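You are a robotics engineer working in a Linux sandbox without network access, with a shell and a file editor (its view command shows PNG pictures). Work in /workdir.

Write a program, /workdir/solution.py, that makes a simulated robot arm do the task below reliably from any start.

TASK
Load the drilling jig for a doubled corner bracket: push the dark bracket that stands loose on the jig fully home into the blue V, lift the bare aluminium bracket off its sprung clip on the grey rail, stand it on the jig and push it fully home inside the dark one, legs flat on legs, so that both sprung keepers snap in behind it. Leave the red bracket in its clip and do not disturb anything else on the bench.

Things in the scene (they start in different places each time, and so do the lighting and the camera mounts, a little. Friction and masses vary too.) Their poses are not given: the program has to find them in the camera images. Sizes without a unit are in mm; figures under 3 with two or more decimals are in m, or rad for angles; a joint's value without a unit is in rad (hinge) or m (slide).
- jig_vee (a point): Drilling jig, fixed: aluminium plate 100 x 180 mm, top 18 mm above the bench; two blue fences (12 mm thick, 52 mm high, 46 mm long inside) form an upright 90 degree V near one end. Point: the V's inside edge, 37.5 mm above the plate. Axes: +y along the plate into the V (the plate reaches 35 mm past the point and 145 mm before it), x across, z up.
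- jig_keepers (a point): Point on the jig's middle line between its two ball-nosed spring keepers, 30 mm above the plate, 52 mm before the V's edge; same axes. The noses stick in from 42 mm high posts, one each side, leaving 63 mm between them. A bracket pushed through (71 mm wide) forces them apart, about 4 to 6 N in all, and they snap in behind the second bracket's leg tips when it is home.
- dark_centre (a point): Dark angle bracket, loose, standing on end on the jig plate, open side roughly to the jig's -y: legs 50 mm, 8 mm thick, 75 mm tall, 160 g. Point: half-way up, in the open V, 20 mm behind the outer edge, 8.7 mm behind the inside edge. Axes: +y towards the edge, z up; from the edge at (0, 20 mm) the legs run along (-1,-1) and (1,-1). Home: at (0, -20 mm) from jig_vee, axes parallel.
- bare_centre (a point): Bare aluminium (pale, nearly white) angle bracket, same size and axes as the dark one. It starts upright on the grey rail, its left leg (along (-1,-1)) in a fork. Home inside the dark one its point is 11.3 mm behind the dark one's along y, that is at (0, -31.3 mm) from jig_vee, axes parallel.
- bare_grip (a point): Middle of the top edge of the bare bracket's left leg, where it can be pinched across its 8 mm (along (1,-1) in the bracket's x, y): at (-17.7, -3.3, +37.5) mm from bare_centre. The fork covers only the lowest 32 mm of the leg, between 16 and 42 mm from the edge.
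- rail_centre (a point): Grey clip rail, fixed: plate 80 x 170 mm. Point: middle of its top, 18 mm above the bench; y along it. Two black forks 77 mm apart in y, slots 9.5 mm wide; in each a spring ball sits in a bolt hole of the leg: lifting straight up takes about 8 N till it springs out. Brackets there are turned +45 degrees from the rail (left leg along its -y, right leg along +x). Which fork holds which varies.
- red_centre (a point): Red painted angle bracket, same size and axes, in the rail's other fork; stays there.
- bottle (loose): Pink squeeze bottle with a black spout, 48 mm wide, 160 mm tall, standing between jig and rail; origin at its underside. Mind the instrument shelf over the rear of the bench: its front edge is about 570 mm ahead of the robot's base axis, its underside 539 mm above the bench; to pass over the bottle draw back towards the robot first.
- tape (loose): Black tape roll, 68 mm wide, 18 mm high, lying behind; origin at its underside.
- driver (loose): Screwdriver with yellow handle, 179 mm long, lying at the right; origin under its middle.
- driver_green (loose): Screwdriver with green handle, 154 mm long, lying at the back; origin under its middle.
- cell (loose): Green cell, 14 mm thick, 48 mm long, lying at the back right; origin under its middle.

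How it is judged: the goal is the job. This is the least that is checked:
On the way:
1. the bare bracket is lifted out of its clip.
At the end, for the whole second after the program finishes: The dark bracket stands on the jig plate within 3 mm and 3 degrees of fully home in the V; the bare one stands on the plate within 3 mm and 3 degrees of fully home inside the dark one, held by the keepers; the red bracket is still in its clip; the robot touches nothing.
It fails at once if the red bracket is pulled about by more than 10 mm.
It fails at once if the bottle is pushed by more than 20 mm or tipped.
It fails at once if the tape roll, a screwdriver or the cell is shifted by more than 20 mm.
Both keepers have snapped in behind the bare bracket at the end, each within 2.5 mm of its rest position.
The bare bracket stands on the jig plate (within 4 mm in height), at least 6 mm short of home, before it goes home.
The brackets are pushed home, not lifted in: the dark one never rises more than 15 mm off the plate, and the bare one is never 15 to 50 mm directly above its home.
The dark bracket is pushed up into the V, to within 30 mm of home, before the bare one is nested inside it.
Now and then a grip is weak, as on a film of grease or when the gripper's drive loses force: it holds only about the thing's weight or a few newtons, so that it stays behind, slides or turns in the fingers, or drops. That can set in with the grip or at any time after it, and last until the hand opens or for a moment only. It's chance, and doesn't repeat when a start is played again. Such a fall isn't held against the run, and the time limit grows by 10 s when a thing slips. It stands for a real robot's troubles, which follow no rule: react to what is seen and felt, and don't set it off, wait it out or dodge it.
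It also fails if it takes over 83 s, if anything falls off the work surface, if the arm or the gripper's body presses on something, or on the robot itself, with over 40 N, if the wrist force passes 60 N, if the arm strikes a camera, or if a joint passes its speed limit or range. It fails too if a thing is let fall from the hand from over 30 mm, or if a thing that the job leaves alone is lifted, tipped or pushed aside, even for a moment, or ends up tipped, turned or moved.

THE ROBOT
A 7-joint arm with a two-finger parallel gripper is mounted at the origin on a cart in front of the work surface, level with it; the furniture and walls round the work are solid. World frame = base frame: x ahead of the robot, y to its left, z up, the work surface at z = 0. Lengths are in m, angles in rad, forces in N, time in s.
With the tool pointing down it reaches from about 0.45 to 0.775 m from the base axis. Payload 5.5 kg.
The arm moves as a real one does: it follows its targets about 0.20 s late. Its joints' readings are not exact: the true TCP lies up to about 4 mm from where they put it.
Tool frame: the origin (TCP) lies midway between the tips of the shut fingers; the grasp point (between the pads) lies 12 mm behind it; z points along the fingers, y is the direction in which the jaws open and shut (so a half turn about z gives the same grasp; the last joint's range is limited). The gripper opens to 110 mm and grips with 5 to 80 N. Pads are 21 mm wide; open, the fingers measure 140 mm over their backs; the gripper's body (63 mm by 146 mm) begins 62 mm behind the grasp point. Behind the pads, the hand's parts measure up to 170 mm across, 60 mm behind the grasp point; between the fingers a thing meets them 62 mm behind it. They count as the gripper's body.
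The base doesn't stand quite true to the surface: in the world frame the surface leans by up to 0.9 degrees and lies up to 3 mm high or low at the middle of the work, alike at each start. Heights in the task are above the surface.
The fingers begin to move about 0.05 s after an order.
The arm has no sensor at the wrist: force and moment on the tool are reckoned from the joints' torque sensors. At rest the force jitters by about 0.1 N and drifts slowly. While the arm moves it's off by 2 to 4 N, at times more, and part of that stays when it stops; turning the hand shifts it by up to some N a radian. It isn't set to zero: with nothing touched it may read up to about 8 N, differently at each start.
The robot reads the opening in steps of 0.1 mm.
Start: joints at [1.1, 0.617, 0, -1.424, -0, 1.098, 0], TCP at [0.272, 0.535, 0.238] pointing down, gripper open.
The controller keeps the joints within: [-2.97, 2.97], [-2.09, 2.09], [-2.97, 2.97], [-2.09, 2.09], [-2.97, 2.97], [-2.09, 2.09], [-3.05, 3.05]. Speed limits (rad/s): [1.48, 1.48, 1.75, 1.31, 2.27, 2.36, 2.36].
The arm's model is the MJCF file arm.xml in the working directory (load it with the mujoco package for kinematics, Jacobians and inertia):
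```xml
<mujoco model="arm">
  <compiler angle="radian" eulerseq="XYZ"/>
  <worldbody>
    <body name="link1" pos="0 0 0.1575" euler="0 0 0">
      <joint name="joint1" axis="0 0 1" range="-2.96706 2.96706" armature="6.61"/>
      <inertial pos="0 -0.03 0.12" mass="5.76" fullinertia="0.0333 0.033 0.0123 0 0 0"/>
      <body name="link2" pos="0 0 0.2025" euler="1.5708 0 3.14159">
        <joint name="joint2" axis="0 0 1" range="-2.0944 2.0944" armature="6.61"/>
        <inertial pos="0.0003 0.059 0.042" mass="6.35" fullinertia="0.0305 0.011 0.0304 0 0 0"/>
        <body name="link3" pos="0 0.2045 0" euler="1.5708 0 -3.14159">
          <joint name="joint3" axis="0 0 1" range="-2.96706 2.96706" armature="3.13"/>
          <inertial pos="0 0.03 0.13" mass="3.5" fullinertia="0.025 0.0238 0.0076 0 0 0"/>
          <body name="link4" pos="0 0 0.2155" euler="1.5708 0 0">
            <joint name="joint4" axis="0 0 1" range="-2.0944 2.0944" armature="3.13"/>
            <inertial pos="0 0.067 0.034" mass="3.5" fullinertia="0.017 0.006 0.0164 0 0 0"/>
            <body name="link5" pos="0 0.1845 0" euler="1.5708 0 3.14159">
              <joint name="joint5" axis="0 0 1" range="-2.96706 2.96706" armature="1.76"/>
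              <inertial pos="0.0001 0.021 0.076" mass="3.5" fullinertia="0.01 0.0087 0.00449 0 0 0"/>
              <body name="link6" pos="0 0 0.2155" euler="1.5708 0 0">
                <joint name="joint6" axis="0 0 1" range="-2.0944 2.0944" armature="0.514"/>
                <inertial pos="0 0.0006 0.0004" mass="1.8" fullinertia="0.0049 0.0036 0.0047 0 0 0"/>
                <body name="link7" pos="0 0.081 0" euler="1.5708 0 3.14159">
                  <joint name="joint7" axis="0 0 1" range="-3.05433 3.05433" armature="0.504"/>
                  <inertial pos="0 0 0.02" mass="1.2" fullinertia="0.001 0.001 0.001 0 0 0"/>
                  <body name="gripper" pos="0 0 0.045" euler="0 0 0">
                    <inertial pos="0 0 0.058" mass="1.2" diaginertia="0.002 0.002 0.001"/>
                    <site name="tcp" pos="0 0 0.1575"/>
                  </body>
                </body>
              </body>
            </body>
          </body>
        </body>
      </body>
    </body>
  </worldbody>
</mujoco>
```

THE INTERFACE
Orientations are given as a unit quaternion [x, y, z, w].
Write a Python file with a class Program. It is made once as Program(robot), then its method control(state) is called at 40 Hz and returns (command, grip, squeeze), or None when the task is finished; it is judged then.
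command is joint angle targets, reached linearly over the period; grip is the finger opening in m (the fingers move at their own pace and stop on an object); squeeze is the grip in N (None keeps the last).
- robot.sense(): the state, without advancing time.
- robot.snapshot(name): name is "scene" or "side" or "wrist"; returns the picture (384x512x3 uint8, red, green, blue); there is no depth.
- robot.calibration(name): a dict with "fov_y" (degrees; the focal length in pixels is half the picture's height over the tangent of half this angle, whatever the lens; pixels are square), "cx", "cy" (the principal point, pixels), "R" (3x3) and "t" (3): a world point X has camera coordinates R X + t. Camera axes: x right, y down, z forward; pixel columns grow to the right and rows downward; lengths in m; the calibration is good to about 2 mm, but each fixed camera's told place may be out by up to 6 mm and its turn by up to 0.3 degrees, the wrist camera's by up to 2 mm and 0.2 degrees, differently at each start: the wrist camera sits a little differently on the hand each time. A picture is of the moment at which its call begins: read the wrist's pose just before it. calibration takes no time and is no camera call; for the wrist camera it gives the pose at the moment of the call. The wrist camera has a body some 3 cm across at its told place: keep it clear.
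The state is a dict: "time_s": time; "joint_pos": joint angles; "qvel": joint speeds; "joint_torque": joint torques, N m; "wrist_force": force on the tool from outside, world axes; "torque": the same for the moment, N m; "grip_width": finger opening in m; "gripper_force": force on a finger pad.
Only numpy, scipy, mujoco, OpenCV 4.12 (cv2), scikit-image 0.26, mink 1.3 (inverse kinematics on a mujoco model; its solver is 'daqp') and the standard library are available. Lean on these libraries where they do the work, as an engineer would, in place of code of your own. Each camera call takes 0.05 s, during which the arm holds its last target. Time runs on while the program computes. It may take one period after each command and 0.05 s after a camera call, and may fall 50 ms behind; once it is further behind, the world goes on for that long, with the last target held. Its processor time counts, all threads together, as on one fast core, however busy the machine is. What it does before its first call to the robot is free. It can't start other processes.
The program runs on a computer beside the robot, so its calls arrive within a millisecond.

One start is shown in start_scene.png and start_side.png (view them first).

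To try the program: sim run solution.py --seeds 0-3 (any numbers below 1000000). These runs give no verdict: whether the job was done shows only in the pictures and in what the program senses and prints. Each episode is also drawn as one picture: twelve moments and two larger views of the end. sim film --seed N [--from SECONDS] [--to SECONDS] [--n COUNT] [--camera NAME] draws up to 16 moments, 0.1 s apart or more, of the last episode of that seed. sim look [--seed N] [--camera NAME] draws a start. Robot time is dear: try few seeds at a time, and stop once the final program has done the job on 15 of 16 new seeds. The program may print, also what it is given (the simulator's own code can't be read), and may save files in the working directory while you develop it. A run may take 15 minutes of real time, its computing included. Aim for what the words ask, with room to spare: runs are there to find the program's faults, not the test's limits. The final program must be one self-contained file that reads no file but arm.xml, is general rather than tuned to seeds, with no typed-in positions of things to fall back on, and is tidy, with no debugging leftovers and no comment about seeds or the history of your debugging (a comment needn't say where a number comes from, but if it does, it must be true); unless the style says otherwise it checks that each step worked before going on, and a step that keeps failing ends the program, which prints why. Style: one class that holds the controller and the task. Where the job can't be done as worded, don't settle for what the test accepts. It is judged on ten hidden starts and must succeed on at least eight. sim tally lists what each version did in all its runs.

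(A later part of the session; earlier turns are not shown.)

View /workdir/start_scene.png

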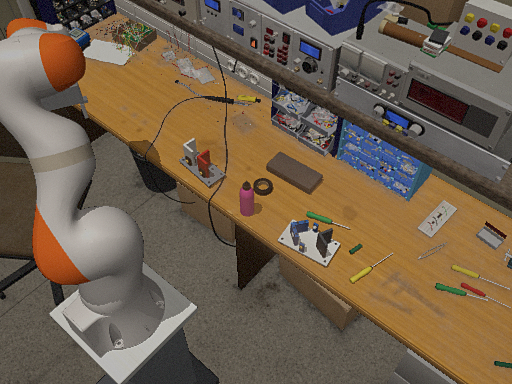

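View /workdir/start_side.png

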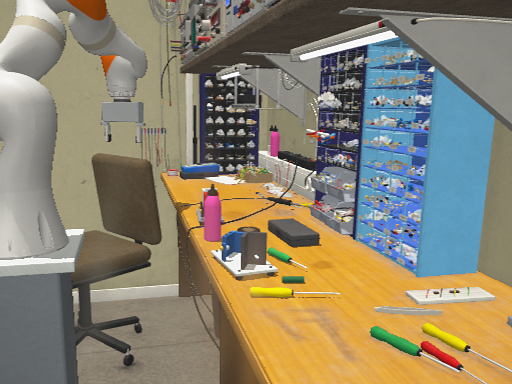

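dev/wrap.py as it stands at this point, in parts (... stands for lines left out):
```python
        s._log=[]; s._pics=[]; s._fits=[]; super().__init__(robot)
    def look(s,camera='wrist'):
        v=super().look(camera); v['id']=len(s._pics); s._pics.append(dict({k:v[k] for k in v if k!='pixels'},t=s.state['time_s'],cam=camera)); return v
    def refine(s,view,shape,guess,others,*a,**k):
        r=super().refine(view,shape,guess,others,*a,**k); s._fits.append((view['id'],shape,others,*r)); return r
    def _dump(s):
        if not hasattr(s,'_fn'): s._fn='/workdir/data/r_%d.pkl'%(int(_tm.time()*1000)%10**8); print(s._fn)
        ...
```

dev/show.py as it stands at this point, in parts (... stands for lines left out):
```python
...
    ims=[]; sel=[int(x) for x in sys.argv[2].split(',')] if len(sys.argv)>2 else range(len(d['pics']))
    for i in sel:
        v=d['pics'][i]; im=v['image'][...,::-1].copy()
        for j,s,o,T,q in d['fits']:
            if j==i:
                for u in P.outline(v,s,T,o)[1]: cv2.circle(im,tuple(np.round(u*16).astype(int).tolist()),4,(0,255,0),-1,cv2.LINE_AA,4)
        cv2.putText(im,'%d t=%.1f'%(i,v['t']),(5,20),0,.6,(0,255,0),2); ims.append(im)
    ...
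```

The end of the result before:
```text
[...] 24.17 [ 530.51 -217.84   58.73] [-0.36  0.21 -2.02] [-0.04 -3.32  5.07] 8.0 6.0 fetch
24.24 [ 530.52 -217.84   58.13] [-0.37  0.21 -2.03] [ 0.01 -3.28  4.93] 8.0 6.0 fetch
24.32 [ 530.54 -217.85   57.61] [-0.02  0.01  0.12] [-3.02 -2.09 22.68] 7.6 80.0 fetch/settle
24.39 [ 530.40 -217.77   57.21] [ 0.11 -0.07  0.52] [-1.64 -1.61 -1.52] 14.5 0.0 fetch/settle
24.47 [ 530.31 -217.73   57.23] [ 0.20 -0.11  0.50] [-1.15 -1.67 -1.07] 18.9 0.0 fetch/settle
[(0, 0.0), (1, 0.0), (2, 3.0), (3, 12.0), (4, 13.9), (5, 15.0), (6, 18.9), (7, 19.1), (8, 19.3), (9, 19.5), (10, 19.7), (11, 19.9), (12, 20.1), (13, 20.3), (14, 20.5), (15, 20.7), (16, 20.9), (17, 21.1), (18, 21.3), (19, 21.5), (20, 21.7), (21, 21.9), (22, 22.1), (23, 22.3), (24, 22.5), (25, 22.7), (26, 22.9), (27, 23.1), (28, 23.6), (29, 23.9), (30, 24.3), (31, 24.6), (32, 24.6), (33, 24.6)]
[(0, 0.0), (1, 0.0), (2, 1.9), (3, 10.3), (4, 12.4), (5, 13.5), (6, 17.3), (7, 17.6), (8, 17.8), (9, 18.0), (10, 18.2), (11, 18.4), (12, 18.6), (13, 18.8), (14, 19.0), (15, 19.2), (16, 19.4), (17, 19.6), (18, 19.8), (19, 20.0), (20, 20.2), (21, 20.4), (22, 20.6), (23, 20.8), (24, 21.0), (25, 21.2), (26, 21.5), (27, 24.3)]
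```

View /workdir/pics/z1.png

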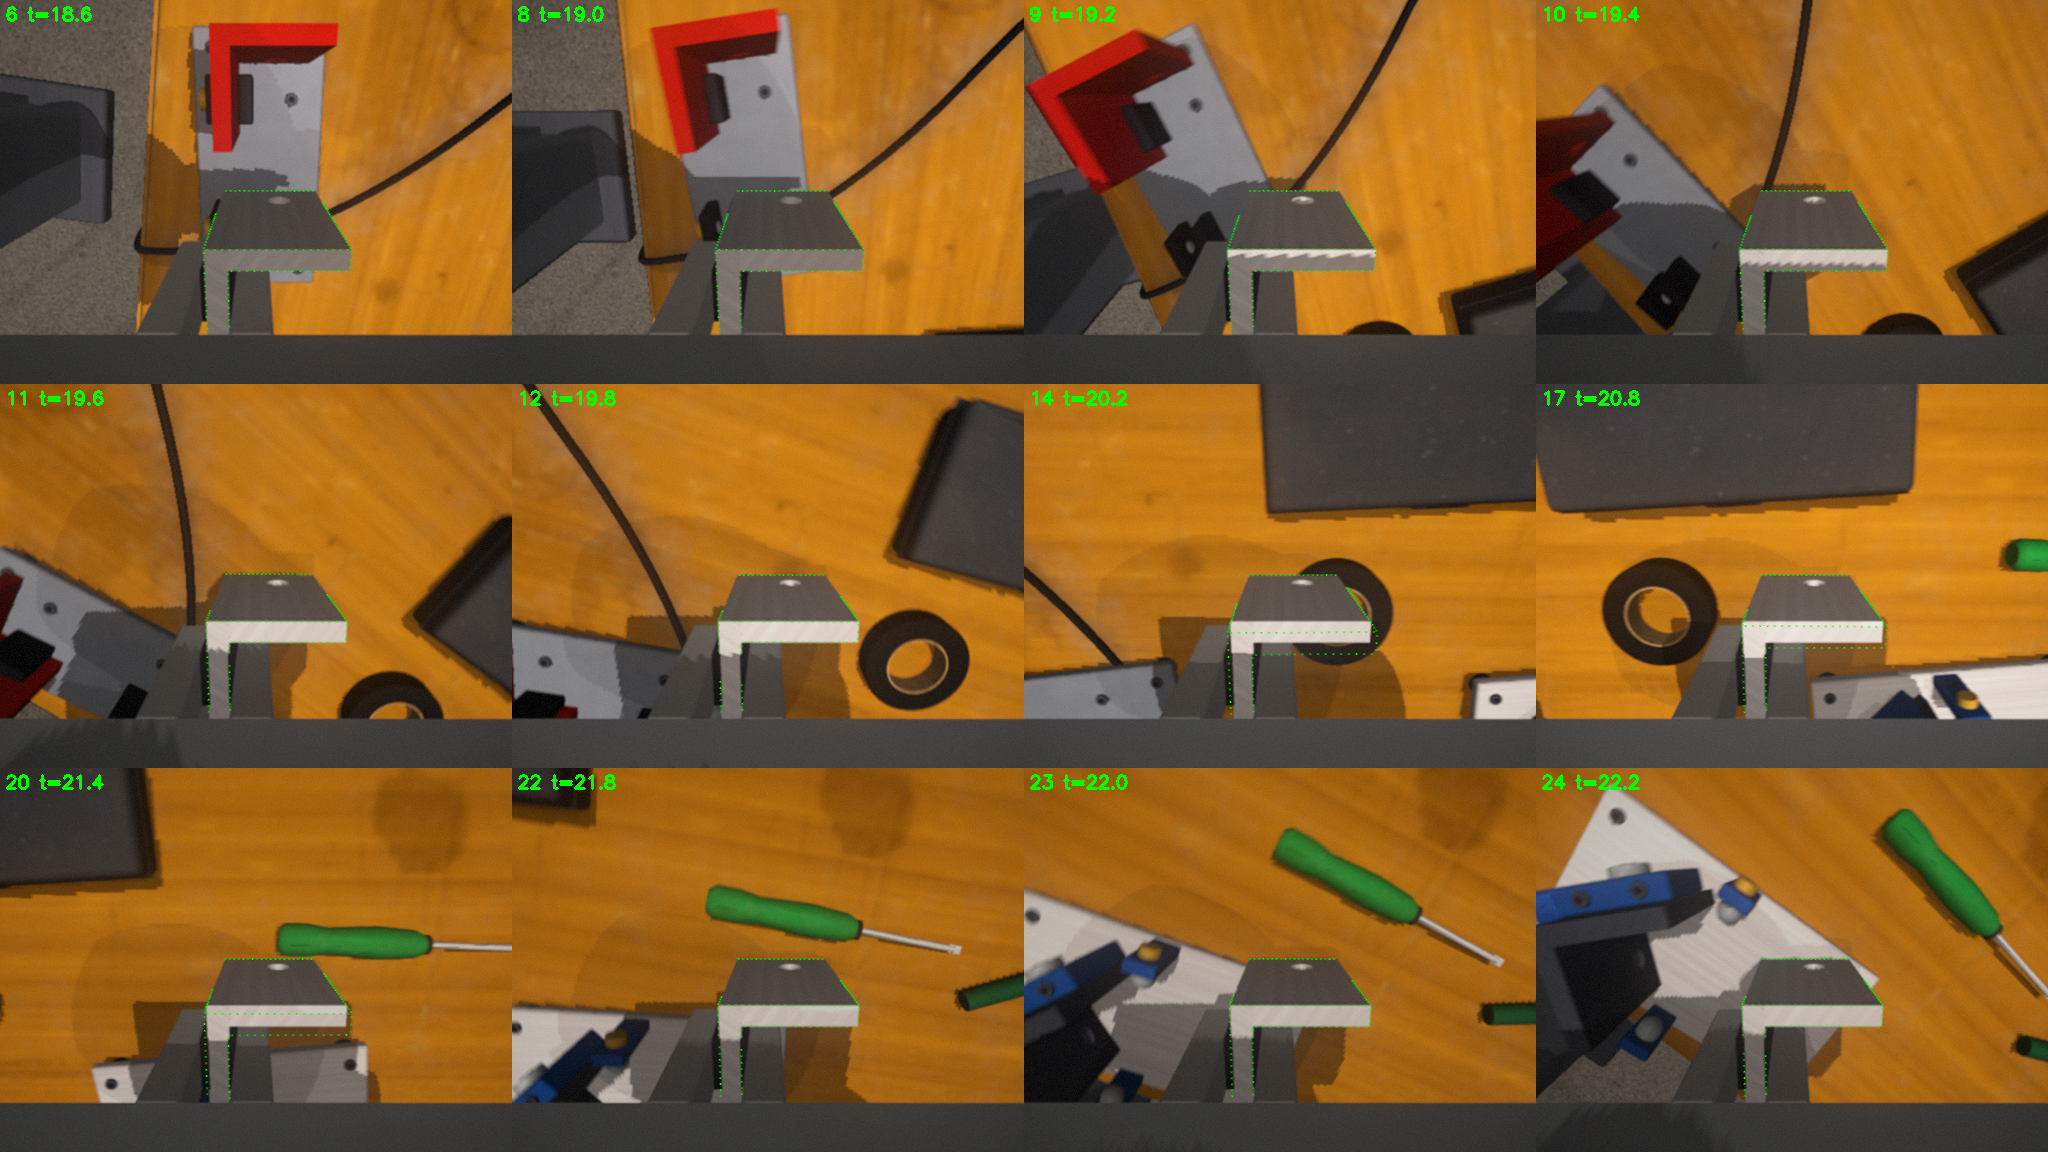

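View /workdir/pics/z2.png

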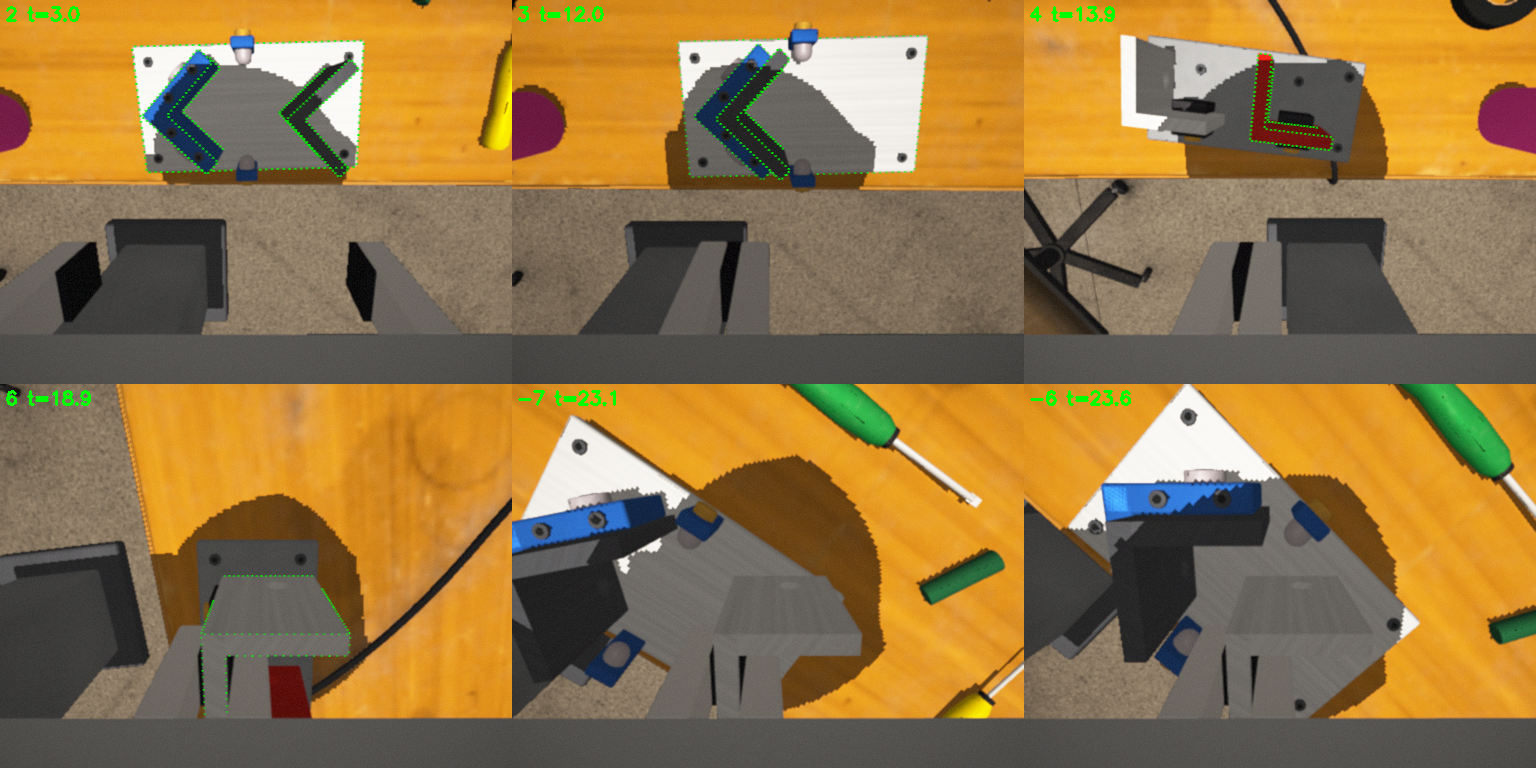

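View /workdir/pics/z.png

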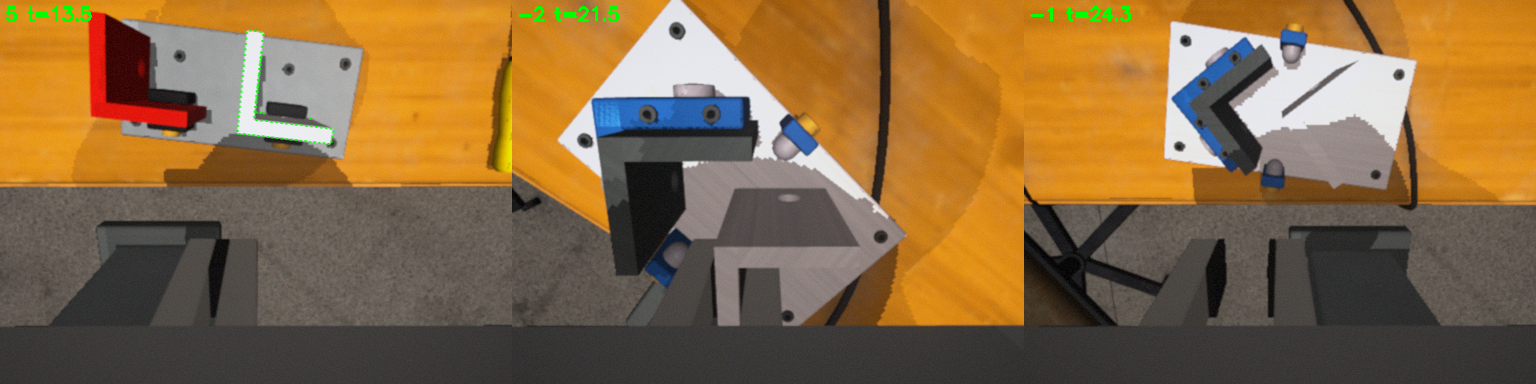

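```bash
cd /workdir; python dev/show.py data/r_24966343.pkl log 19.3 19.7 1
cat > dev/drop.py <<'E'
import mujoco,numpy as np,itertools,collections
from multiprocessing import Pool
def trial(a):
    h,depth,gx,tape,seed=a; r=np.random.default_rng(seed); k=r.uniform(.4,1.1); grease=r.random()<.5; v=.2; d=r.choice([-1,1])
    W=.16*9.81; mu,N=(k*W/2/80,80) if grease else (1.,k*W/2)
    tp=f'<body pos="{gx+r.uniform(-.02,.02)} {r.uniform(-.05,.05)+d*.03} .009"><freejoint/><geom type="cylinder" size=".034 .009" mass=".04" friction=".6"/></body>' if tape else ''
    fing=lambda s:f'<body pos="0 {s*.004} 0"><joint name="f{s}" type="slide" axis="0 {-s} 0" damping="{20}" armature=".1" range="-.01 .004"/><geom type="box" size=".0105 .0015 .013" pos="0 {s*.0015} .013" priority="1" friction="{mu}" mass=".02" solref=".004 1"/><geom type="box" size=".0105 .006 .037" pos="0 {s*.009} .037" priority="1" friction=".3" mass=".05"/></body>'
    m=mujoco.MjModel.from_xml_string(f'''<mujoco><option timestep=".001" cone="elliptic" impratio="10" integrator="implicitfast"/><default><geom solref=".006 1" friction=".4"/></default><worldbody><geom type="plane" size="1 1 1"/>
    <body pos="0 0 {h}"><freejoint/><geom type="box" size=".025 .004 .0375" pos=".025 .004 .0375" density="2900"/><geom type="box" size=".004 .021 .0375" pos=".004 .029 .0375" density="2900"/></body>
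    <body pos="{gx} .004 {h+.075-depth}"><joint name="y" type="slide" axis="0 1 0" armature="1000"/>{fing(1)}{fing(-1)}</body>{tp}</worldbody></mujoco>''')
    D=mujoco.MjData(m); D.qvel[1]=D.qvel[6]=d*v; ev=None
    for i in range(1400):
        t=i*.001
        if ev is None and (not grease or D.qpos[2]<h-.004): ev=t+(.15 if grease else .04)
        D.qvel[6]=d*v*(1 if ev is None or t<ev else np.exp(-(t-ev)/.1)); D.qfrc_applied[7:9]=N
        if t>1: D.qfrc_applied[7:9]=-5
        mujoco.mj_step(m,D)
    R=D.xmat[1].reshape(3,3)
    if R[2,2]>.98: return 'up' if D.qpos[2]<.025 else 'held'
    if max(R[2,0],R[2,1])>.98: return 'L'
    if -(R[2,0]+R[2,1])>1.39: return 'tent'
    return 'lean' 
if __name__=='__main__':
  with Pool(4) as p:
    for tape in (0,1):
      for h,depth,gx in [(.008,.033,.0215),(.015,.033,.0215),(.025,.033,.0215),(.030,.033,.0215),(.035,.033,.0215),(.045,.033,.0215),(.06,.033,.0215),(.025,.05,.0215),(.03,.05,.0215),(.035,.02,.0215),(.035,.033,.025),(.035,.033,.0195),(.028,.04,.0195)]:
        if tape and h<.02: continue
        print(tape,h,depth,gx,dict(collections.Counter(p.map(trial,[(h,depth,gx,tape,s) for s in range(60)]))))
E
time python dev/drop.py
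```

```text
19.32 [ 590.60  144.37   99.74] [ 39.46  -1.54 -13.18] [ 0.62 -0.51 -3.56] 7.6 80.0 fetch/move
19.34 [ 594.69  144.33   98.55] [ 38.48  -2.71 -13.15] [-0.04 -0.31 -3.43] 7.6 80.0 fetch/move
19.37 [ 598.69  144.31   97.32] [ 36.88  -4.43 -12.82] [-2.98 -0.35 -2.73] 7.6 80.0 fetch/move
19.39 [ 603.04  144.27   95.95] [ 34.22  -6.67 -12.09] [-2.75 -0.55 -3.17] 7.6 80.0 fetch/move
19.42 [ 607.56  144.12   94.49] [ 30.77  -9.30 -11.02] [-0.99 -0.21 -3.45] 7.6 80.0 fetch/move
19.44 [ 612.00  143.82   93.01] [ 27.19 -19.05  -9.85] [-0.95 -0.63 -3.07] 7.8 60.0 fetch/move
19.52 [ 623.35  141.49   88.97] [ 15.84 -20.29  -5.82] [ 0.65 -1.21 -3.12] 7.9 14.8 fetch/move
19.54 [ 626.21  140.38   87.89] [ 12.98 -22.75  -4.74] [-0.81 -2.45 -4.01] 7.6 80.1 fetch/move
19.57 [ 628.61  139.06   87.00] [ 10.58 -25.00  -3.85] [-0.53  0.95 -3.85] 7.6 80.0 fetch/move
19.59 [ 630.64  137.26   86.25] [  8.55 -26.76  -3.10] [-0.77  0.81 -3.55] 7.6 80.0 fetch/move
19.62 [ 632.32  134.92   85.58] [  6.87 -27.99  -2.43] [-1.27  0.60 -2.78] 7.6 80.0 fetch/move
19.64 [ 633.70  132.20   85.04] [  5.49 -36.07  -1.89] [-1.02 -0.24 -2.60] 7.6 80.0 fetch/move
multiprocessing.pool.RemoteTraceback: 
"""
Traceback (most recent call last):
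  File "/workdir/dev/drop.py", line 8, in trial
    m=mujoco.MjModel.from_xml_string(f'''<mujoco><option timestep=".001" cone="elliptic" impratio="10" integrator="implicitfast"/><default><geom solref=".006 1" friction=".4"/></default><worldbody><geom type="plane" size="1 1 1"/>
ValueError: Error: mass and inertia of moving bodies must be larger than mjMINVAL
Element name '', id 2, line 3
"""

The above exception was the direct cause of the following exception:

Traceback (most recent call last):
  File "/workdir/dev/drop.py", line 28, in <module>
    print(tape,h,depth,gx,dict(collections.Counter(p.map(trial,[(h,depth,gx,tape,s) for s in range(60)]))))
                                                   ~~~~~^^^^^^^^^^^^^^^^^^^^^^^^^^^^^^^^^^^^^^^^^^^^^^^^
ValueError: Error: mass and inertia of moving bodies must be larger than mjMINVAL
Element name '', id 2, line 3

real	0m0.178s
user	0m0.339s
sys	0m0.033s
```

```bash
cd /workdir; sed -i 's|armature="1000"/>|armature="1000"/><inertial pos="0 0 0" mass="1" diaginertia="1 1 1"/>|' dev/drop.py; time python dev/drop.py
```

```text
0 0.008 0.033 0.0215 {'up': 60}
0 0.015 0.033 0.0215 {'up': 60}
0 0.025 0.033 0.0215 {'up': 51, 'lean': 9}
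0 0.03 0.033 0.0215 {'up': 45, 'lean': 13, 'L': 2}
0 0.035 0.033 0.0215 {'up': 50, 'L': 8, 'lean': 2}
0 0.045 0.033 0.0215 {'lean': 2, 'L': 8, 'up': 50}
0 0.06 0.033 0.0215 {'L': 26, 'up': 34}
0 0.025 0.05 0.0215 {'lean': 8, 'up': 45, 'L': 7}
0 0.03 0.05 0.0215 {'L': 12, 'up': 42, 'lean': 6}
0 0.035 0.02 0.0215 {'up': 40, 'L': 20}
0 0.035 0.033 0.025 {'L': 26, 'up': 34}
0 0.035 0.033 0.0195 {'up': 57, 'L': 3}
0 0.028 0.04 0.0195 {'up': 56, 'lean': 4}
1 0.025 0.033 0.0215 {'lean': 16, 'up': 43, 'L': 1}
1 0.03 0.033 0.0215 {'lean': 17, 'up': 41, 'L': 2}
1 0.035 0.033 0.0215 {'lean': 15, 'up': 40, 'L': 5}
1 0.045 0.033 0.0215 {'L': 6, 'lean': 18, 'up': 36}
1 0.06 0.033 0.0215 {'L': 9, 'lean': 8, 'tent': 25, 'up': 18}
1 0.025 0.05 0.0215 {'lean': 17, 'up': 41, 'L': 2}
1 0.03 0.05 0.0215 {'lean': 19, 'up': 40, 'L': 1}
1 0.035 0.02 0.0215 {'L': 10, 'lean': 19, 'up': 28, 'tent': 3}
1 0.035 0.033 0.025 {'lean': 18, 'up': 37, 'L': 5}
1 0.035 0.033 0.0195 {'lean': 13, 'up': 44, 'L': 3}
1 0.028 0.04 0.0195 {'lean': 17, 'up': 43}

real	0m12.510s
user	0m45.062s
sys	0m0.120s
```

```bash
cd /workdir; cp solution.py dev/v1.py; python - <<'E'
s=open('solution.py').read()
head=s[:s.index('    # ---- the task')]
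def rep(t,a,b):
    assert t.count(a)==1,a; return t.replace(a,b)
head=head[:head.index('MM = 1e-3')]+'''MM = 1e-3
DT = 1 / 40
UP = np.array([0.0, 0.0, 1.0])
JOINT_SPEED = 0.7 * np.array([1.48, 1.48, 1.75, 1.31, 2.27, 2.36, 2.36])
JOINT_RANGE = np.array([2.97, 2.09, 2.97, 2.09, 2.97, 2.09, 3.05]) - 0.03
SHELF_EDGE = np.array([0.570, 0.539])   # x and z of its lower front edge
SHELF_CLEARANCE = 0.080                 # from the forearm's axis
PLATE, TALL, LEG, THICK = 18 * MM, 75 * MM, 50 * MM, 8 * MM
FORK_PITCH, FORK_HEIGHT = 77 * MM, 32 * MM
BOTTLE_RADIUS, BOTTLE_HEIGHT = 24 * MM, 160 * MM
FINGER_WIDTH, FINGER_THICK = 21 * MM, 15 * MM
OUTWARD = np.array([1.0, 1.0, 0.0]) / np.sqrt(2)   # out of a V, along its middle line

GRIP_DEPTH = 37 * MM                    # fingertips below the bracket's top
PUSH_HEIGHT = 22 * MM                   # fingertips above the plate
CARRY_HEIGHT = 37 * MM                  # bracket's foot above the bench
STAGING = 40 * MM                       # the bare bracket is stood this far short of home
SEAT_FORCE = 10.0                       # N on each leg
FIRM, LIGHT = 80.0, 6.0                 # N; a light grip lets the bracket slide on touching down
TRIES = 4

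# How far a fit may stray from its guess: mm along, and degrees about, the shape's own axes.
FREE = (20, 20, 20, 15, 15, 15)
NEARLY_LEVEL = (20, 20, 4, 0.5, 0.5, 20)
LEVEL = (20, 20, 0, 0, 0, 20)
IN_JAWS = (3, 0.3, 10, 0.2, 3, 0.2)
'''+head[head.index('\n\ndef pose('):]
head=rep(head,'''def hand_down(p, psi):
    return pose(p, psi) @ pose(R=np.diag([-1.0, 1.0, -1.0]))
''','''def lean(T):
    return np.degrees(np.arccos(min(T[2, 2], 1.0)))


def raised(T, height):
    return pose(height * UP) @ T


def turned(T, pivot, rotvec):
    return pose(pivot, R=Rotation.from_rotvec(rotvec).as_matrix()) @ pose(-pivot) @ T


def hand_down(p, psi, pitch=0.0):
    """The hand pointing down with heading psi, its fingertips swung out to that side by pitch."""
    return pose(p, R=Rotation.from_euler("ZY", [psi, np.pi - pitch]).as_matrix())
''')
head=head[:head.index('FORK = block')]+'''FORK = block(15, 43, -14, 18, 0, 33)
HAND_HULL = join(block(-32, 32, -85, 85, -130, -72, 8), block(-88, -56, -31, 1, -154, -122, 8),
                 block(-11, 11, -30, 30, -72, 0, 8))["points"]
MIDDLE = np.array([0.016, 0.016, TALL / 2])
DARK_HOME, BARE_HOME = pose(), pose([THICK, THICK, 0])
# Hand poses in a bracket's frame. The pinch is on the left leg, so close to the right leg that the
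# bracket cannot turn far in a weak grip. The nest is that of the shut fingers in its inside corner.
PINCH = hand_down([THICK + FINGER_WIDTH / 2 + 1.3 * MM, THICK / 2, TALL - GRIP_DEPTH], np.pi)
NEST = hand_down([THICK + FINGER_WIDTH / 2, THICK + FINGER_THICK, PUSH_HEIGHT], np.pi)
'''+head[head.index('\n\nclass Program'):]
head=rep(head,'''        self.steps = self.task()
''','''        self.bottle = self.jig = self.dark = self.red = self.clip = None
        self.steps = self.task()
''')
body='''    # ---- the task

    def task(self):
        self.calibrate_eye()
        vee, red = self.survey()
        dark = yield from self.find_jig(vee)
        self.dark = yield from self.seat("dark", dark, DARK_HOME)
        yield from self.find_clip(red)
        bare = yield from self.transfer(self.clip)
        yield from self.seat("bare", bare, BARE_HOME)
        self.say("the jig is loaded")

    def fixtures(self):
        """The boxes of all things found so far that stay where they are."""
        things = [(JIG, self.jig), (BRACKET, self.dark), (BRACKET, self.red), (FORK, self.red), (FORK, self.clip)]
        return [box for shape, T in things if T is not None for box in boxes_at(shape, T)]

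    def survey(self):
        """Rough places of the blue V, the red bracket and the bottle, from the scene camera."""
        view = self.look("scene")
        h, s, v = cv2.split(cv2.cvtColor(view["image"], cv2.COLOR_RGB2HSV))
        vee = self.blob(view, (h > 100) & (h < 125) & (s > 70) & (v > 45), 0.055, "blue V")
        red = self.blob(view, ((h < 5) | (h > 175)) & (s > 140) & (v > 45), 0.065, "red bracket")
        self.bottle = self.blob(view, (h > 150) & (h < 172) & (s > 90) & (v > 50), 0.070, "bottle")
        return vee, red

    def find_jig(self, vee):
        """Locate the jig, and return the pose of the dark bracket on it."""
        guess = pose([vee[0], vee[1] + 0.015, PLATE], -0.75 * np.pi)
        views = []
        self.jig = yield from self.find("jig", JIG, guess, 0.030, 30, NEARLY_LEVEL, (-0.02, -0.07, 0.03), views)
        guess = self.jig @ pose(0.075 * OUTWARD)
        return (yield from self.find("dark bracket", BRACKET, guess, 0.030, 36, LEVEL, (-0.05, 0.05), views))

    def find_clip(self, red):
        """Locate the red bracket, then the bare one in the fork before or behind it."""
        guess = pose([red[0] - 0.015, red[1] + 0.015, PLATE], -0.5 * np.pi)
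        views = []
        self.red = yield from self.find("red bracket", BRACKET, guess, 0.030, 30, NEARLY_LEVEL, (0, 0.04, -0.04), views)
        forks = [self.red @ pose([side * FORK_PITCH, 0, 0]) for side in (1, -1)]
        guess = max(forks, key=lambda fork: self.search(views[-1], BRACKET, fork, 0.003, 3)[0][0])
        self.clip = yield from self.find("bare bracket", BRACKET, guess, 0.003, 3, NEARLY_LEVEL, (0.04, -0.04, 0))

    # ---- pushing a bracket home

    def seat(self, name, bracket, home):
        """Push a bracket that stands on the jig until it is both felt and seen to be at home."""
        for _ in range(TRIES):
            bears, bracket = yield from self.push(bracket, self.jig @ home)
            views = []
            bracket = yield from self.find(f"{name} bracket", BRACKET, bracket, 0.006, 6, LEVEL,
                                           (-0.03, -0.07, 0.02), views)
            jig, _ = self.refine(views, JIG, self.jig, LEVEL, boxes_at(BRACKET, bracket))
            error = inv(jig @ home) @ bracket
            gap, skew = np.linalg.norm(error[:2, 3]), abs(np.degrees(heading(error)))
            self.say(f"{name} bracket {'bears on' if bears else 'does not bear on'} both legs, "
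                     f"{gap / MM:.1f} mm and {skew:.1f} degrees from home")
            if bears and gap < 1.2 * MM and skew < 1.5:
                return bracket
        raise RuntimeError(f"the {name} bracket does not go home")

    def push(self, bracket, home):
        """Nest the shut fingers in the bracket's corner and slide it into the V.

        Returns whether both legs came to bear, and where the fingers left the bracket.
        """
        self.opening, self.squeeze = 0.0, FIRM
        start = bracket @ pose(5 * MM * OUTWARD) @ NEST
        yield from self.move(raised(start, TALL - PUSH_HEIGHT + 0.015))
        yield from self.settle(0.1)
        yield from self.move(start, speed=0.10)
        yield from self.settle()
        zero = self.force()
        short = (inv(home) @ bracket)[:3, 3] @ OUTWARD
        route = [home @ pose(d * OUTWARD) @ NEST for d in (0.028, 0.016) if d < short - 0.008]
        if not (yield from self.glide([bracket @ NEST, *route], 0.04, 18, zero)):
            yield from self.glide([home @ pose(2 * MM * OUTWARD) @ NEST], 0.02, 18, zero)
        yield from self.settle(0.2)
        bears = yield from self.press(home[:3, :2].T, SEAT_FORCE, zero)
        bracket = self.target @ inv(NEST)
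        yield from self.glide([bracket @ pose(5 * MM * OUTWARD) @ NEST], 0.04, 35, zero)
        yield from self.settle(0.1)
        yield from self.rise(home[2, 3] + TALL + 0.020)
        return bears, bracket

    # ---- bringing the bare bracket over

    def transfer(self, bare):
        """Get the bare bracket standing on the jig before the keepers, wherever it is lost on the way."""
        stand = self.jig @ BARE_HOME @ pose(STAGING * OUTWARD)
        for _ in range(TRIES):
            held = yield from self.pick(bare)
            if held is not None:
                held = yield from self.carry(held, stand)
                bare = self.target @ inv(PINCH)
            if held is not None:
                yield from self.set_down(held, stand)
                bare = stand
            bare = yield from self.find_bare(bare)
            across, along, height = apply(inv(stand @ JIG_AXES), bare[:3, 3])
            if (abs(across) < 0.012 and -0.045 < along < 0.020 and abs(height) < 0.006
                    and np.linalg.norm(turn(inv(stand) @ bare)) < 0.35):
                self.say("the bare bracket stands on the jig")
                return stand @ pose((inv(stand) @ bare)[:3, 3] * [1, 1, 0], heading(inv(stand) @ bare))
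        raise RuntimeError("the bare bracket does not get to the jig")

    def pick(self, bare):
        """Pinch the bracket and lift it clear; returns its pose in the hand, or None if it stayed."""
        clipped = np.linalg.norm((bare - self.clip)[:2, 3]) < 0.010
        clear = (self.clip[2, 3] + FORK_HEIGHT if clipped else self.foot(bare) + 0.020) + 0.008
        self.opening, self.squeeze = 0.028, FIRM
        beside = bare @ pose([4 * MM, 0, 0])
        yield from self.move(beside @ raised(PINCH, GRIP_DEPTH + 0.012))
        yield from self.settle(0.1)
        yield from self.move(beside @ raised(PINCH, 0.008), bare @ PINCH, speed=0.08)
        yield from self.settle()
        zero = self.force()
        self.opening = 0.0
        yield from self.settle(0.3)
        held = inv(PINCH)
        for _ in range(TRIES):
            yield from self.glide([raised(self.target, clear - self.foot(self.target @ held))], 0.07, 35, zero)
            yield from self.settle(0.25)
            held = self.in_hand()
            if held is None:
                self.say("the bare bracket stayed behind")
                return None
            if self.foot(self.target @ held) > clear - 0.004:
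                self.say("the bare bracket is lifted")
                return held
            if self.sag(held) > GRIP_DEPTH / 2:
                break
        self.say("the bare bracket slides in the fingers; putting it back")
        yield from self.set_down(held, bare)
        return None

    def route(self, stand):
        """Hand poses for a low carry behind the bottle, the red bracket and the jig, to above stand."""
        here, end = self.target[:3, 3], raised(stand @ PINCH, CARRY_HEIGHT - PLATE)
        entry = pose(stand[:3, :3] @ OUTWARD * 0.020) @ end
        turn_in = entry[1, 3] - 0.030
        low, high = sorted([here[1], turn_in])
        corners = [apply(self.red, [0, LEG, 0]), self.bottle + [BOTTLE_RADIUS + 0.015, 0, 0],
                   *apply(self.jig @ JIG_AXES, np.array([[58, -52, 0], [42, -24, 0]]) * MM)]
        lane = max([end[0, 3] + 0.050] + [x + 0.042 for x, y, _ in corners if low - 0.035 < y < high + 0.035])

        def at(x, y, psi):
            level = np.interp(y, *zip(*sorted(T[1:3, 3].tolist() for T in (self.clip, stand))))
            return hand_down([x, y, level + end[2, 3] - stand[2, 3]], psi)

        start = []
        if here[0] < lane - 0.060:
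            start = [hand_down(here + [0.045, 0, 0], 0.4 * np.pi), at(lane, here[1], 0.25 * np.pi)]
        return start + [at(lane, here[1] + np.clip(turn_in - here[1], -0.05, 0.05) * bool(start), 0),
                        at(lane, turn_in, 0), entry, end]

    def carry(self, held, stand):
        """Follow the route, halting at each slip to see how the bracket hangs; None if it fell."""
        route = self.route(stand)
        for _ in range(3 * TRIES):
            sag = self.sag(held)
            left = yield from self.glide([raised(T, sag) for T in route], 0.20, 20, held=held)
            yield from self.settle(0.1 if left else 0.25)
            held = self.in_hand()
            if held is None:
                self.say("the bare bracket fell from the fingers")
                return None
            if not left:
                return held
            self.say(f"halted; the bare bracket hangs {self.sag(held) / MM:.0f} mm low in the fingers")
            route = [raised(self.target, -sag)] + route[-left:]
        raise RuntimeError("the bare bracket keeps slipping")

    def set_down(self, held, place):
        """Lower the bracket in a light grip until it is felt to stand, and let go."""
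        self.squeeze = LIGHT
        yield from self.settle(0.1)
        zero = self.force()
        yield from self.glide([raised(place, 0.006) @ inv(held), place @ inv(held)], 0.04, 25, zero)
        yield from self.settle(0.2)
        if self.force()[2] - zero[2] < 4:
            yield from self.glide([raised(self.target, -0.005)], 0.01, 4, zero)
        self.opening = 0.020
        yield from self.settle(0.3)
        yield from self.rise(place[2, 3] + TALL + 0.015)

    def find_bare(self, guess):
        """Find the bare bracket after it left the hand at about the guess."""
        yield from self.rise(self.jig[2, 3] + TALL + 0.008)
        views = []
        if abs(guess[2, 3] - self.jig[2, 3]) < 0.010:
            bare = yield from self.inspect(BRACKET, guess, 0.009, 9, NEARLY_LEVEL, (-0.07, 0.05), views)
            if bare is not None:
                return bare
        else:
            for offset in (-0.05, 0.05):
                views.append((yield from self.view_of(apply(guess, MIDDLE), offset)))
        bare = self.find_fallen(views, guess)
        if lean(bare) > 35:
            raise RuntimeError("the bare bracket has fallen over")
        return bare

    def find_fallen(self, views, guess):
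        """Try the ways a bracket can stand, lean or lie near the guess against the pictures."""
        spot, level = apply(guess, MIDDLE), self.jig[2, 3] - PLATE
        upright = pose(yaw=heading(guess))
        tips = [0.3 * np.array([np.cos(a), np.sin(a), 0]) for a in np.arange(6) * np.pi / 3]
        lying = Rotation.from_rotvec([np.pi / 2, 0, 0]).as_matrix()
        rests = [(upright, height, 60) for height in (0, PLATE)]
        rests += [(turned(upright, MIDDLE, tip), 0.004, 30) for tip in tips]
        rests += [(pose(R=lying), 0, 180), (pose(R=lying) @ pose(yaw=1.25 * np.pi), 0, 90)]
        fits = []
        for rest, height, degrees in rests:
            T = pose((spot - apply(rest, MIDDLE)) * [1, 1, 0] + (level + height - self.foot(rest)) * UP) @ rest
            for view in views:
                for _, match in self.search(view, BRACKET, T, 0.060, degrees, coarse=2)[:2]:
                    match, _ = self.refine([view], BRACKET, match, FREE, self.fixtures())
                    fits.append(self.refine(views, BRACKET, match, FREE, self.fixtures()))
        bare, support = max((fit for fit in fits if all(
            np.linalg.norm(apply(fit[0] - other, MIDDLE)) > 0.012 for other in (self.red, self.dark))),
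            key=lambda fit: fit[1])
        self.say(f"found {apply(bare, MIDDLE) / MM} {self.foot(bare) / MM:.1f} {lean(bare):.1f} {np.degrees(heading(bare)):.0f} {support:.2f}")
        if support < 0.6:
            raise RuntimeError("the bare bracket is lost from sight")
        return bare

    @staticmethod
    def foot(bracket):
        return apply(bracket, BRACKET["points"])[:, 2].min()

    def sag(self, held):
        """How much lower the bracket hangs than in a fresh pinch."""
        return -self.foot(PINCH @ held)

    def in_hand(self):
        """The bracket's pose in the hand as the wrist camera sees it, or None if the hand is empty."""
        view = self.look()
        if view["opening"] < THICK / 2:
            return None
        fresh = view["tool"] @ inv(PINCH)
        jaw_plane = fresh[:3, [2, 0, 1]]
        matches = self.search(view, BRACKET, fresh @ pose(-0.015 * UP), 0.018, 18, jaw_plane, others=[])
        T, support = max((self.refine([view], BRACKET, T, IN_JAWS, []) for T in [fresh] + [T for _, T in matches[:3]]),
                         key=lambda fit: fit[1])
        d = inv(fresh) @ T
        self.say(f"held {d[:3, 3] / MM} {np.degrees(turn(d))} {support:.2f} {self.state['gripper_force']:.0f}")
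        return inv(view["tool"]) @ T

    def seen_to_slip(self, held):
        view = self.look()
        T, support = self.refine([view], BRACKET, view["tool"] @ held, IN_JAWS, [], ranges=(8, 3))
        return support < 0.5 or abs(self.sag(inv(view["tool"]) @ T) - self.sag(held)) > 4 * MM

    # ---- motion

    def tool_pose(self, joints):
        self.arm.update(joints)
        return self.arm.get_transform_frame_to_world("tcp", "site").as_matrix()

    def solve(self, T, seed):
        self.arm.update(seed)
        self.reach.set_target(mink.SE3.from_matrix(T))
        for _ in range(2):
            velocity = mink.solve_ik(self.arm, [self.reach, self.elbow_up], 1.0, "daqp", 1e-8, limits=[])
            self.arm.integrate_inplace(velocity, 1.0)
        return self.arm.q

    def check_room(self, joints):
        hand = apply(self.tool_pose(joints), HAND_HULL)
        elbow, wrist = (self.arm.data.body(name).xpos[[0, 2]] for name in ("link4", "link6"))
        from_shelf = np.linalg.norm(np.maximum(SHELF_EDGE - np.linspace(elbow, wrist, 40), 0), axis=1)
        from_bottle = np.linalg.norm((hand - self.bottle)[hand[:, 2] < BOTTLE_HEIGHT + 0.005, :2], axis=1)
        if (abs(joints) > JOINT_RANGE).any():
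            raise RuntimeError("the next move is out of a joint's range")
        if (from_shelf < SHELF_CLEARANCE).any():
            raise RuntimeError("the next move would bring the arm too close to the shelf")
        if (from_bottle < BOTTLE_RADIUS + 0.008).any():
            raise RuntimeError("the next move would bring the hand too close to the bottle")

    def force(self):
        return np.array(self.state["wrist_force"])

    def plan(self, poses, speed):
        """Joint targets along straight lines with rounded corners, and the poses left at each."""
        path, times, arrivals, A = [self.joints], [0.0], [], self.target
        for B in poses:
            shift, spin = B[:3, 3] - A[:3, 3], turn(inv(A) @ B)
            n = int(max(np.linalg.norm(shift) / 0.012, np.linalg.norm(spin) / 0.08)) + 1
            for u in np.arange(1, n + 1) / n:
                R = A[:3, :3] @ Rotation.from_rotvec(u * spin).as_matrix()
                path.append(self.solve(pose(A[:3, 3] + u * shift, R=R), path[-1]))
                self.check_room(path[-1])
                times.append(times[-1] + max(np.linalg.norm(shift) / n / speed,
                                             *(abs(path[-1] - path[-2]) / JOINT_SPEED), 1e-6))
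            arrivals.append(times[-1])
            A = B
        ramp = np.hanning(int(8 + 30 * speed))[1:-1]
        ticks = np.arange(2 - len(ramp), times[-1] / DT + len(ramp)) * DT

        def smooth(values):
            return np.convolve(values, ramp / ramp.sum(), "valid")

        targets = np.transpose([smooth(np.interp(ticks, times, q)) for q in np.transpose(path)])
        return targets, len(poses) - np.searchsorted(arrivals[:-1], smooth(ticks) - 0.1)

    def glide(self, poses, speed, limit, zero=None, held=None):
        """Go through the poses; halt if the force changes by limit or the held bracket slips.

        Returns how many of the poses are still to be reached.
        """
        targets, left = self.plan(poses, speed)
        zero = self.force() if zero is None else zero
        grip, i = self.state["gripper_force"], 0
        while i < len(targets):
            self.joints = targets[i]
            yield
            joints = np.array(self.state["joint_pos"])
            watch = held is not None and i % 8 == 5
            if np.linalg.norm(self.force() - zero) > limit:
                self.joints = joints
            elif held is not None and (self.state["grip_width"] < THICK / 2
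                                       or self.state["gripper_force"] < grip / 2
                                       or watch and self.seen_to_slip(held)):
                self.joints = (joints + self.joints) / 2
            else:
                i += 3 if watch else 1      # a picture takes two periods
                continue
            self.target = self.tool_pose(self.joints)
            return left[i]
        self.joints, self.target = targets[-1], poses[-1]
        return 0

    def move(self, *poses, speed=0.40):
        if (yield from self.glide(poses, speed, 25)):
            raise RuntimeError("the hand touched something on a free move")

    def settle(self, seconds=0.4):
        for _ in range(round(seconds / DT)):
            yield

    def rise(self, z):
        if z > self.target[2, 3]:
            yield from self.move(raised(self.target, z - self.target[2, 3]), speed=0.20)
            yield from self.settle(0.1)

    def press(self, axes, wanted, zero):
        """Creep until the reaction along each of the axes is the wanted force; False if it never is."""
        start, calm = self.target[:3, 3], 0
        for _ in range(round(5 / DT)):
            error = axes @ (self.force() - zero) - wanted
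            calm = calm + 1 if abs(error).max() < 2.0 else 0
            if calm > 3 or np.linalg.norm(self.target[:3, 3] - start) > 0.006:
                break
            self.target = pose(np.clip(error * 0.2 * MM, -0.003, 0.003) @ axes * DT) @ self.target
            self.joints = self.solve(self.target, self.joints)
            yield
        return calm > 3

    def view_of(self, spot, offset):
        """Take a wrist picture of a spot from above, offset along the bench."""
        y = spot[1] + offset + 0.015
        if spot[0] > 0.575 or abs(y - self.bottle[1]) < 0.075:
            goal = hand_down([np.clip(spot[0] - 0.110, 0.49, 0.53), y, 0.200], 0, 0.25)
        else:
            goal = hand_down([spot[0] - 0.060, y, 0.170], 0)
        here, route = self.target[:3, 3], []
        side = np.sign(here[1] - self.bottle[1])
        if side * (y - self.bottle[1]) < 0 and abs(y - here[1]) > 0.2:
            route = [hand_down([0.45, self.bottle[1] + side * d, 0.200], 0) for d in (0.10, -0.10)]
        elif here[2] < 0.15:
            route = [pose([(goal[0, 3] - here[0]) / 2, 0, 0.155 - here[2]]) @ pose(here, R=goal[:3, :3])]
        yield from self.move(*route, goal)
        yield from self.settle()
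        return self.look()

'''
vis=s[s.index('    # ---- vision'):]
vis=rep(vis,'''self.refine(view, hand_shape(view["opening"]), view["tool"], [],
                                    spread=(3, 3, 3, 0.01, 0.01, 0.2), ranges=(6, 4, 3, 2, 2))''','''self.refine([view], hand_shape(view["opening"]), view["tool"],
                                    (3, 3, 3, 0, 0, 0.2), [], ranges=(6, 4, 3, 2, 2))''')
vis=rep(vis,'/ 0.04, 0, 1)','/ 0.03, 0, 1)')
vis=vis[:vis.index('    def search(')]+'''    def search(self, view, shape, guess, reach, degrees, plane=np.eye(3), others=None, coarse=1):
        """Slide and turn a shape in a plane about a guess; (score, pose) pairs, best first."""
        maps, E = self.edge_maps(view), view["extrinsic"]
        others = self.fixtures() if others is None else others
        if coarse > 1:
            maps = np.array([cv2.dilate(layer, None) for layer in maps])
        grid = np.arange(-reach, reach + 1e-9, 1.5 * MM * coarse)
        shifts = np.stack(np.meshgrid(grid, grid, [0]), -1).reshape(-1, 3) @ plane.T
        moved = (shifts @ E[:3, :3].T).astype(np.float32)[:, None]
        middle = apply(guess, shape["points"].mean(0))
        matches = []
        for yaw in np.radians(np.arange(-degrees, degrees + 1, 3 * coarse)):
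            T = turned(guess, middle, yaw * plane[:, 2])
            points, _, normals = self.outline(view, shape, T, others if coarse == 1 else [])
            if len(points) < 20:
                matches.append((0.0, T))
                continue
            bins = np.round(np.arctan2(normals[::2, 1], normals[::2, 0]) * 12 / np.pi).astype(int) % 12
            Y = apply(E @ T, points[::2]).astype(np.float32) + moved
            u, v = (np.clip(Y[..., i] / Y[..., 2] * float(view["focal"]) + float(view["centre"][i] + 0.5),
                            0, maps.shape[2 - i] - 1).astype(int) for i in (0, 1))
            scores = maps[bins, v, u].mean(1)
            matches.append((scores.max(), pose(shifts[scores.argmax()]) @ T))
        return sorted(matches, key=lambda match: -match[0])

    @staticmethod
    def nearest_edges(view, uv, normals, reach):
        """Sub-pixel distance along each normal to a colour edge, and a weight for its contrast."""
        s = np.arange(-reach - 1, reach + 1.01, 0.5)
        across = uv[:, None] + s[:, None] * normals[:, None]
        along = (normals[:, ::-1] * [1, -1])[:, None]
        profile = np.mean([cv2.remap(view["pixels"], (across + k * along).astype(np.float32), None, cv2.INTER_LINEAR)
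                           for k in range(-2, 3)], axis=0)
        slope = np.linalg.norm(profile[:, 2:] - profile[:, :-2], axis=2)
        s, before, peak, after = s[2:-2], slope[:, :-2], slope[:, 1:-1], slope[:, 2:]
        merit = ((peak >= before) & (peak > after) & (peak > 5)) * np.sqrt(peak) * np.exp(-(s / reach) ** 2)
        best = np.arange(len(uv)), merit.argmax(1)
        before, peak, after = before[best], peak[best], after[best]
        offset = s[best[1]] + 0.25 * (before - after) / np.minimum(before - 2 * peak + after, -1e-6)
        return offset, (merit[best] > 0) * np.minimum(peak / 20, 1)

    def refine(self, views, shape, guess, spread, others, ranges=(4, 3, 2, 2)):
        """Fit a pose to the pictures' edges; also returns the share of edge points that agree."""
        scale = np.array(spread) * np.repeat([MM, np.pi / 180], 3)
        middle = shape["points"].mean(0)

        def at(x):
            return guess @ turned(pose((x * scale)[:3]), middle, (x * scale)[3:])

        def misses(x):
            T = at(x)
            return np.concatenate([((self.project(view, apply(T, points)) - uv) * normals).sum(1)
                                   for view, points, uv, normals in outlines]) - offsets

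        def cost(x):
            return np.concatenate([np.arcsinh(misses(x) * 6 / reach) * reach / 6 * weights, 0.5 * x])

        x = np.zeros(6)
        for reach in ranges:
            outlines = [(view, *self.outline(view, shape, at(x), others)) for view in views]
            outlines = [outline for outline in outlines if len(outline[1]) >= 30]
            if not outlines:
                return guess, 0.0
            offsets, weights = np.hstack([self.nearest_edges(view, uv, normals, reach)
                                          for view, _, uv, normals in outlines])
            x = least_squares(cost, x, max_nfev=5).x
        return at(x), np.mean((abs(misses(x)) < 0.8) & (weights > 0))

    def inspect(self, shape, guess, reach, degrees, spread, offsets, views):
        """Add pictures from the offsets to views until the shape is found near the guess, or None."""
        offsets, best = list(offsets), (None, 0.0)
        while True:
            if views:
                matches = self.search(views[-1], shape, guess, reach, degrees)[:3]
                best = max([best] + [self.refine(views, shape, T, spread, self.fixtures()) for _, T in matches],
                           key=lambda fit: fit[1])
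                self.say(f"fit {best[0][:3, 3] / MM} {np.degrees(heading(best[0])):.1f} {matches[0][0]:.2f} {best[1]:.2f}")
            if best[1] > 0.7 or not offsets:
                return best[0] if best[1] > 0.55 else None
            views.append((yield from self.view_of(apply(guess, MIDDLE), offsets.pop(0))))

    def find(self, name, shape, guess, reach, degrees, spread, offsets, views=None):
        T = yield from self.inspect(shape, guess, reach, degrees, spread, offsets, [] if views is None else views)
        if T is None:
            raise RuntimeError(f"the {name} is not where it should be")
        return T
'''
open('solution.py','w').write(head+body+vis)
w=open('dev/wrap.py').read()
w=w.replace("""    def refine(s,view,shape,guess,others,*a,**k):
        r=super().refine(view,shape,guess,others,*a,**k); s._fits.append((view['id'],shape,others,*r)); return r""","""    def refine(s,views,shape,guess,spread,others,*a,**k):
        r=super().refine(views,shape,guess,spread,others,*a,**k); s._fits+=[(v['id'],shape,others,*r) for v in views]; return r""")
open('dev/wrap.py','w').write(w)
w=open('dev/show.py').read()
w=w.replace("""        for j,s,o,T,q in d['fits']:
            if j==i:""","""        best={}
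        for f in d['fits']:
            k=len(f[1]['points'])
            if f[0]==i%len(d['pics']) and (k not in best or f[4]>best[k][4]): best[k]=f
        for j,s,o,T,q in best.values():
            if 1:""")
open('dev/show.py','w').write(w)
E
cat > dev/off.py <<'E'
import sys,pickle,glob,time; sys.path.insert(0,'/workdir')
from solution import *
np.set_printoptions(precision=1,suppress=True,linewidth=200)
class R:
    def sense(s): return dict(joint_pos=np.zeros(7),time_s=0,gripper_force=0)
def load(f):
    d=pickle.load(open(f,'rb'))
    for v in d['pics']: v['pixels']=v['image'].astype(np.float32); v.pop('edges',None)
    P=Program(R()); return P,d
if __name__=='__main__':
  for f in sorted(glob.glob('data/r_249*')):
    P,d=load(f); print(f); P.say=lambda t:None
    old=hand_down([21.5*MM,.004,.042],np.pi); out=[]; held=None
    for v in d['pics'][6:]:
        if v['cam']!='wrist' or not .007<v['opening']<.0082: continue
        P.look=lambda:v
        t=time.process_time(); h=P.in_hand(); t1=time.process_time()
        if held is None: held=h
        sl=P.seen_to_slip(held); t2=time.process_time()
        T,q=P.refine([v],BRACKET,v['tool']@held,IN_JAWS,[],ranges=(8,3))
        out.append('%.1f/%.0f/%.2f%s'%(-P.foot(old@h)/MM,np.degrees(turn(old@h))[1],q,'*'*int(sl)))
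    print(' '.join(out),'%.3f %.3f'%(t1-t,t2-t1))
E
python dev/off.py
```

```text
data/r_24926375.pkl
1.2/0/0.95 1.2/0/0.94 1.3/0/0.90 1.2/0/0.96 1.2/0/0.97 1.0/0/0.99 1.1/0/0.99 1.1/0/0.99 1.2/0/0.99 1.2/0/0.99 1.2/0/0.98 1.1/0/0.98 1.1/0/0.97 1.1/0/0.99 1.0/0/0.99 1.1/0/0.99 1.1/0/0.99 1.1/0/0.99 1.1/0/0.97 1.3/0/0.95 1.4/0/0.94 0.076 0.006
data/r_24927262.pkl
1.0/-1/0.91 1.0/-1/0.88 1.0/-1/0.88 1.0/-1/0.91 0.9/-1/0.89 1.0/-1/0.89 1.0/-1/0.89 0.9/-1/0.89 1.0/-1/0.91 0.9/-1/0.90 1.0/-1/0.90 1.0/-1/0.88 1.0/-1/0.91 0.9/-1/0.90 1.0/-1/0.87 0.9/-1/0.91 0.9/-1/0.87 1.0/-1/0.89 0.9/-1/0.92 1.0/-1/0.89 1.0/-1/0.90 1.0/-1/0.82 1.1/-1/0.77 1.3/-1/0.73 1.2/-1/0.73 1.0/-1/0.79 0.078 0.007
data/r_24930831.pkl
0.6/0/0.95 0.6/0/0.97 0.6/0/0.94 0.7/0/0.95 0.7/0/0.98 0.7/0/0.99 0.6/0/0.99 0.6/0/1.00 0.5/0/0.99 0.6/0/1.00 0.5/0/0.99 0.5/0/1.00 0.5/0/0.98 0.5/0/1.00 0.5/0/0.98 0.5/0/0.98 0.7/0/0.98 0.7/0/0.93 0.8/0/0.95 0.076 0.007
data/r_24932847.pkl
1.8/-0/0.96 1.9/-0/0.96 1.8/-0/0.89 1.9/-0/0.99 2.1/-0/0.99 2.1/-0/1.00 2.0/-0/1.00 2.0/-0/1.00 2.2/-0/0.99 2.1/-0/0.98 2.2/-0/1.00 1.8/-0/0.97 2.0/-0/0.97 2.1/-0/0.94 2.1/-0/0.97 2.2/-0/1.00 2.1/-0/1.00 2.1/-0/0.99 2.1/-0/0.98 2.1/-0/0.98 2.1/-0/0.99 2.1/-0/1.00 2.2/-0/1.00 2.2/-0/0.98 2.4/-0/1.00 0.074 0.007
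data/r_24957075.pkl
2.5/-1/0.91 2.5/-1/0.91 2.5/-1/0.91 2.5/-1/0.92 2.5/-1/0.95 2.6/-1/0.95 2.4/-1/0.93 2.5/-1/0.91 2.4/-1/0.92 2.4/-1/0.96 2.5/-1/0.92 2.5/-1/0.92 2.4/-1/0.95 2.3/-1/0.94 2.5/-1/0.94 2.5/-1/0.94 2.5/-1/0.94 2.6/-1/0.94 2.6/-1/0.94 2.6/-1/0.92 2.6/-1/0.93 2.5/-1/0.91 2.7/-1/0.88 2.8/-1/0.75 2.7/-1/0.88 0.074 0.007
data/r_24959401.pkl
1.9/-1/0.94 1.9/-1/0.94 1.8/-1/0.90 1.8/-1/0.95 1.9/-1/0.93 1.9/-1/0.94 1.9/-1/0.94 1.8/-1/0.94 1.8/-1/0.94 1.8/-1/0.95 1.7/-1/0.94 1.7/-1/0.95 1.8/-1/0.95 1.8/-1/0.95 1.7/-1/0.95 1.6/-1/0.94 1.8/-1/0.93 1.9/-1/0.94 1.8/-1/0.94 2.1/-1/0.94 0.074 0.007
data/r_24962569.pkl
1.1/-0/0.97 1.1/-0/0.97 1.2/-0/0.97 1.1/-0/0.97 1.2/-0/0.98 1.2/-0/0.99 1.1/-0/0.97 1.1/-0/0.92 1.1/-0/0.98 1.2/-0/0.98 1.2/-0/0.97 1.2/-0/0.97 1.1/-0/0.99 1.2/-0/0.99 1.2/-0/0.98 1.1/-0/0.96 1.3/-0/0.99 1.2/-0/0.97 1.2/-0/0.97 1.4/-0/0.97 0.074 0.007
data/r_24966343.pkl
1.6/-0/0.99 1.5/-0/0.96 1.6/-0/0.92 1.6/-0/0.84 1.5/-0/1.00 8.2/-3/0.78* 8.1/-3/0.48* 8.1/-3/0.45* 8.1/-3/0.46* 8.2/-3/0.44* 8.3/-3/0.46* 8.2/-3/0.49* 8.3/-3/0.54 8.5/-3/0.60 8.1/-3/0.46* 8.1/-3/0.52 8.0/-3/0.50* 8.0/-3/0.64* 8.1/-3/0.49* 7.7/-3/0.51 0.077 0.007
```

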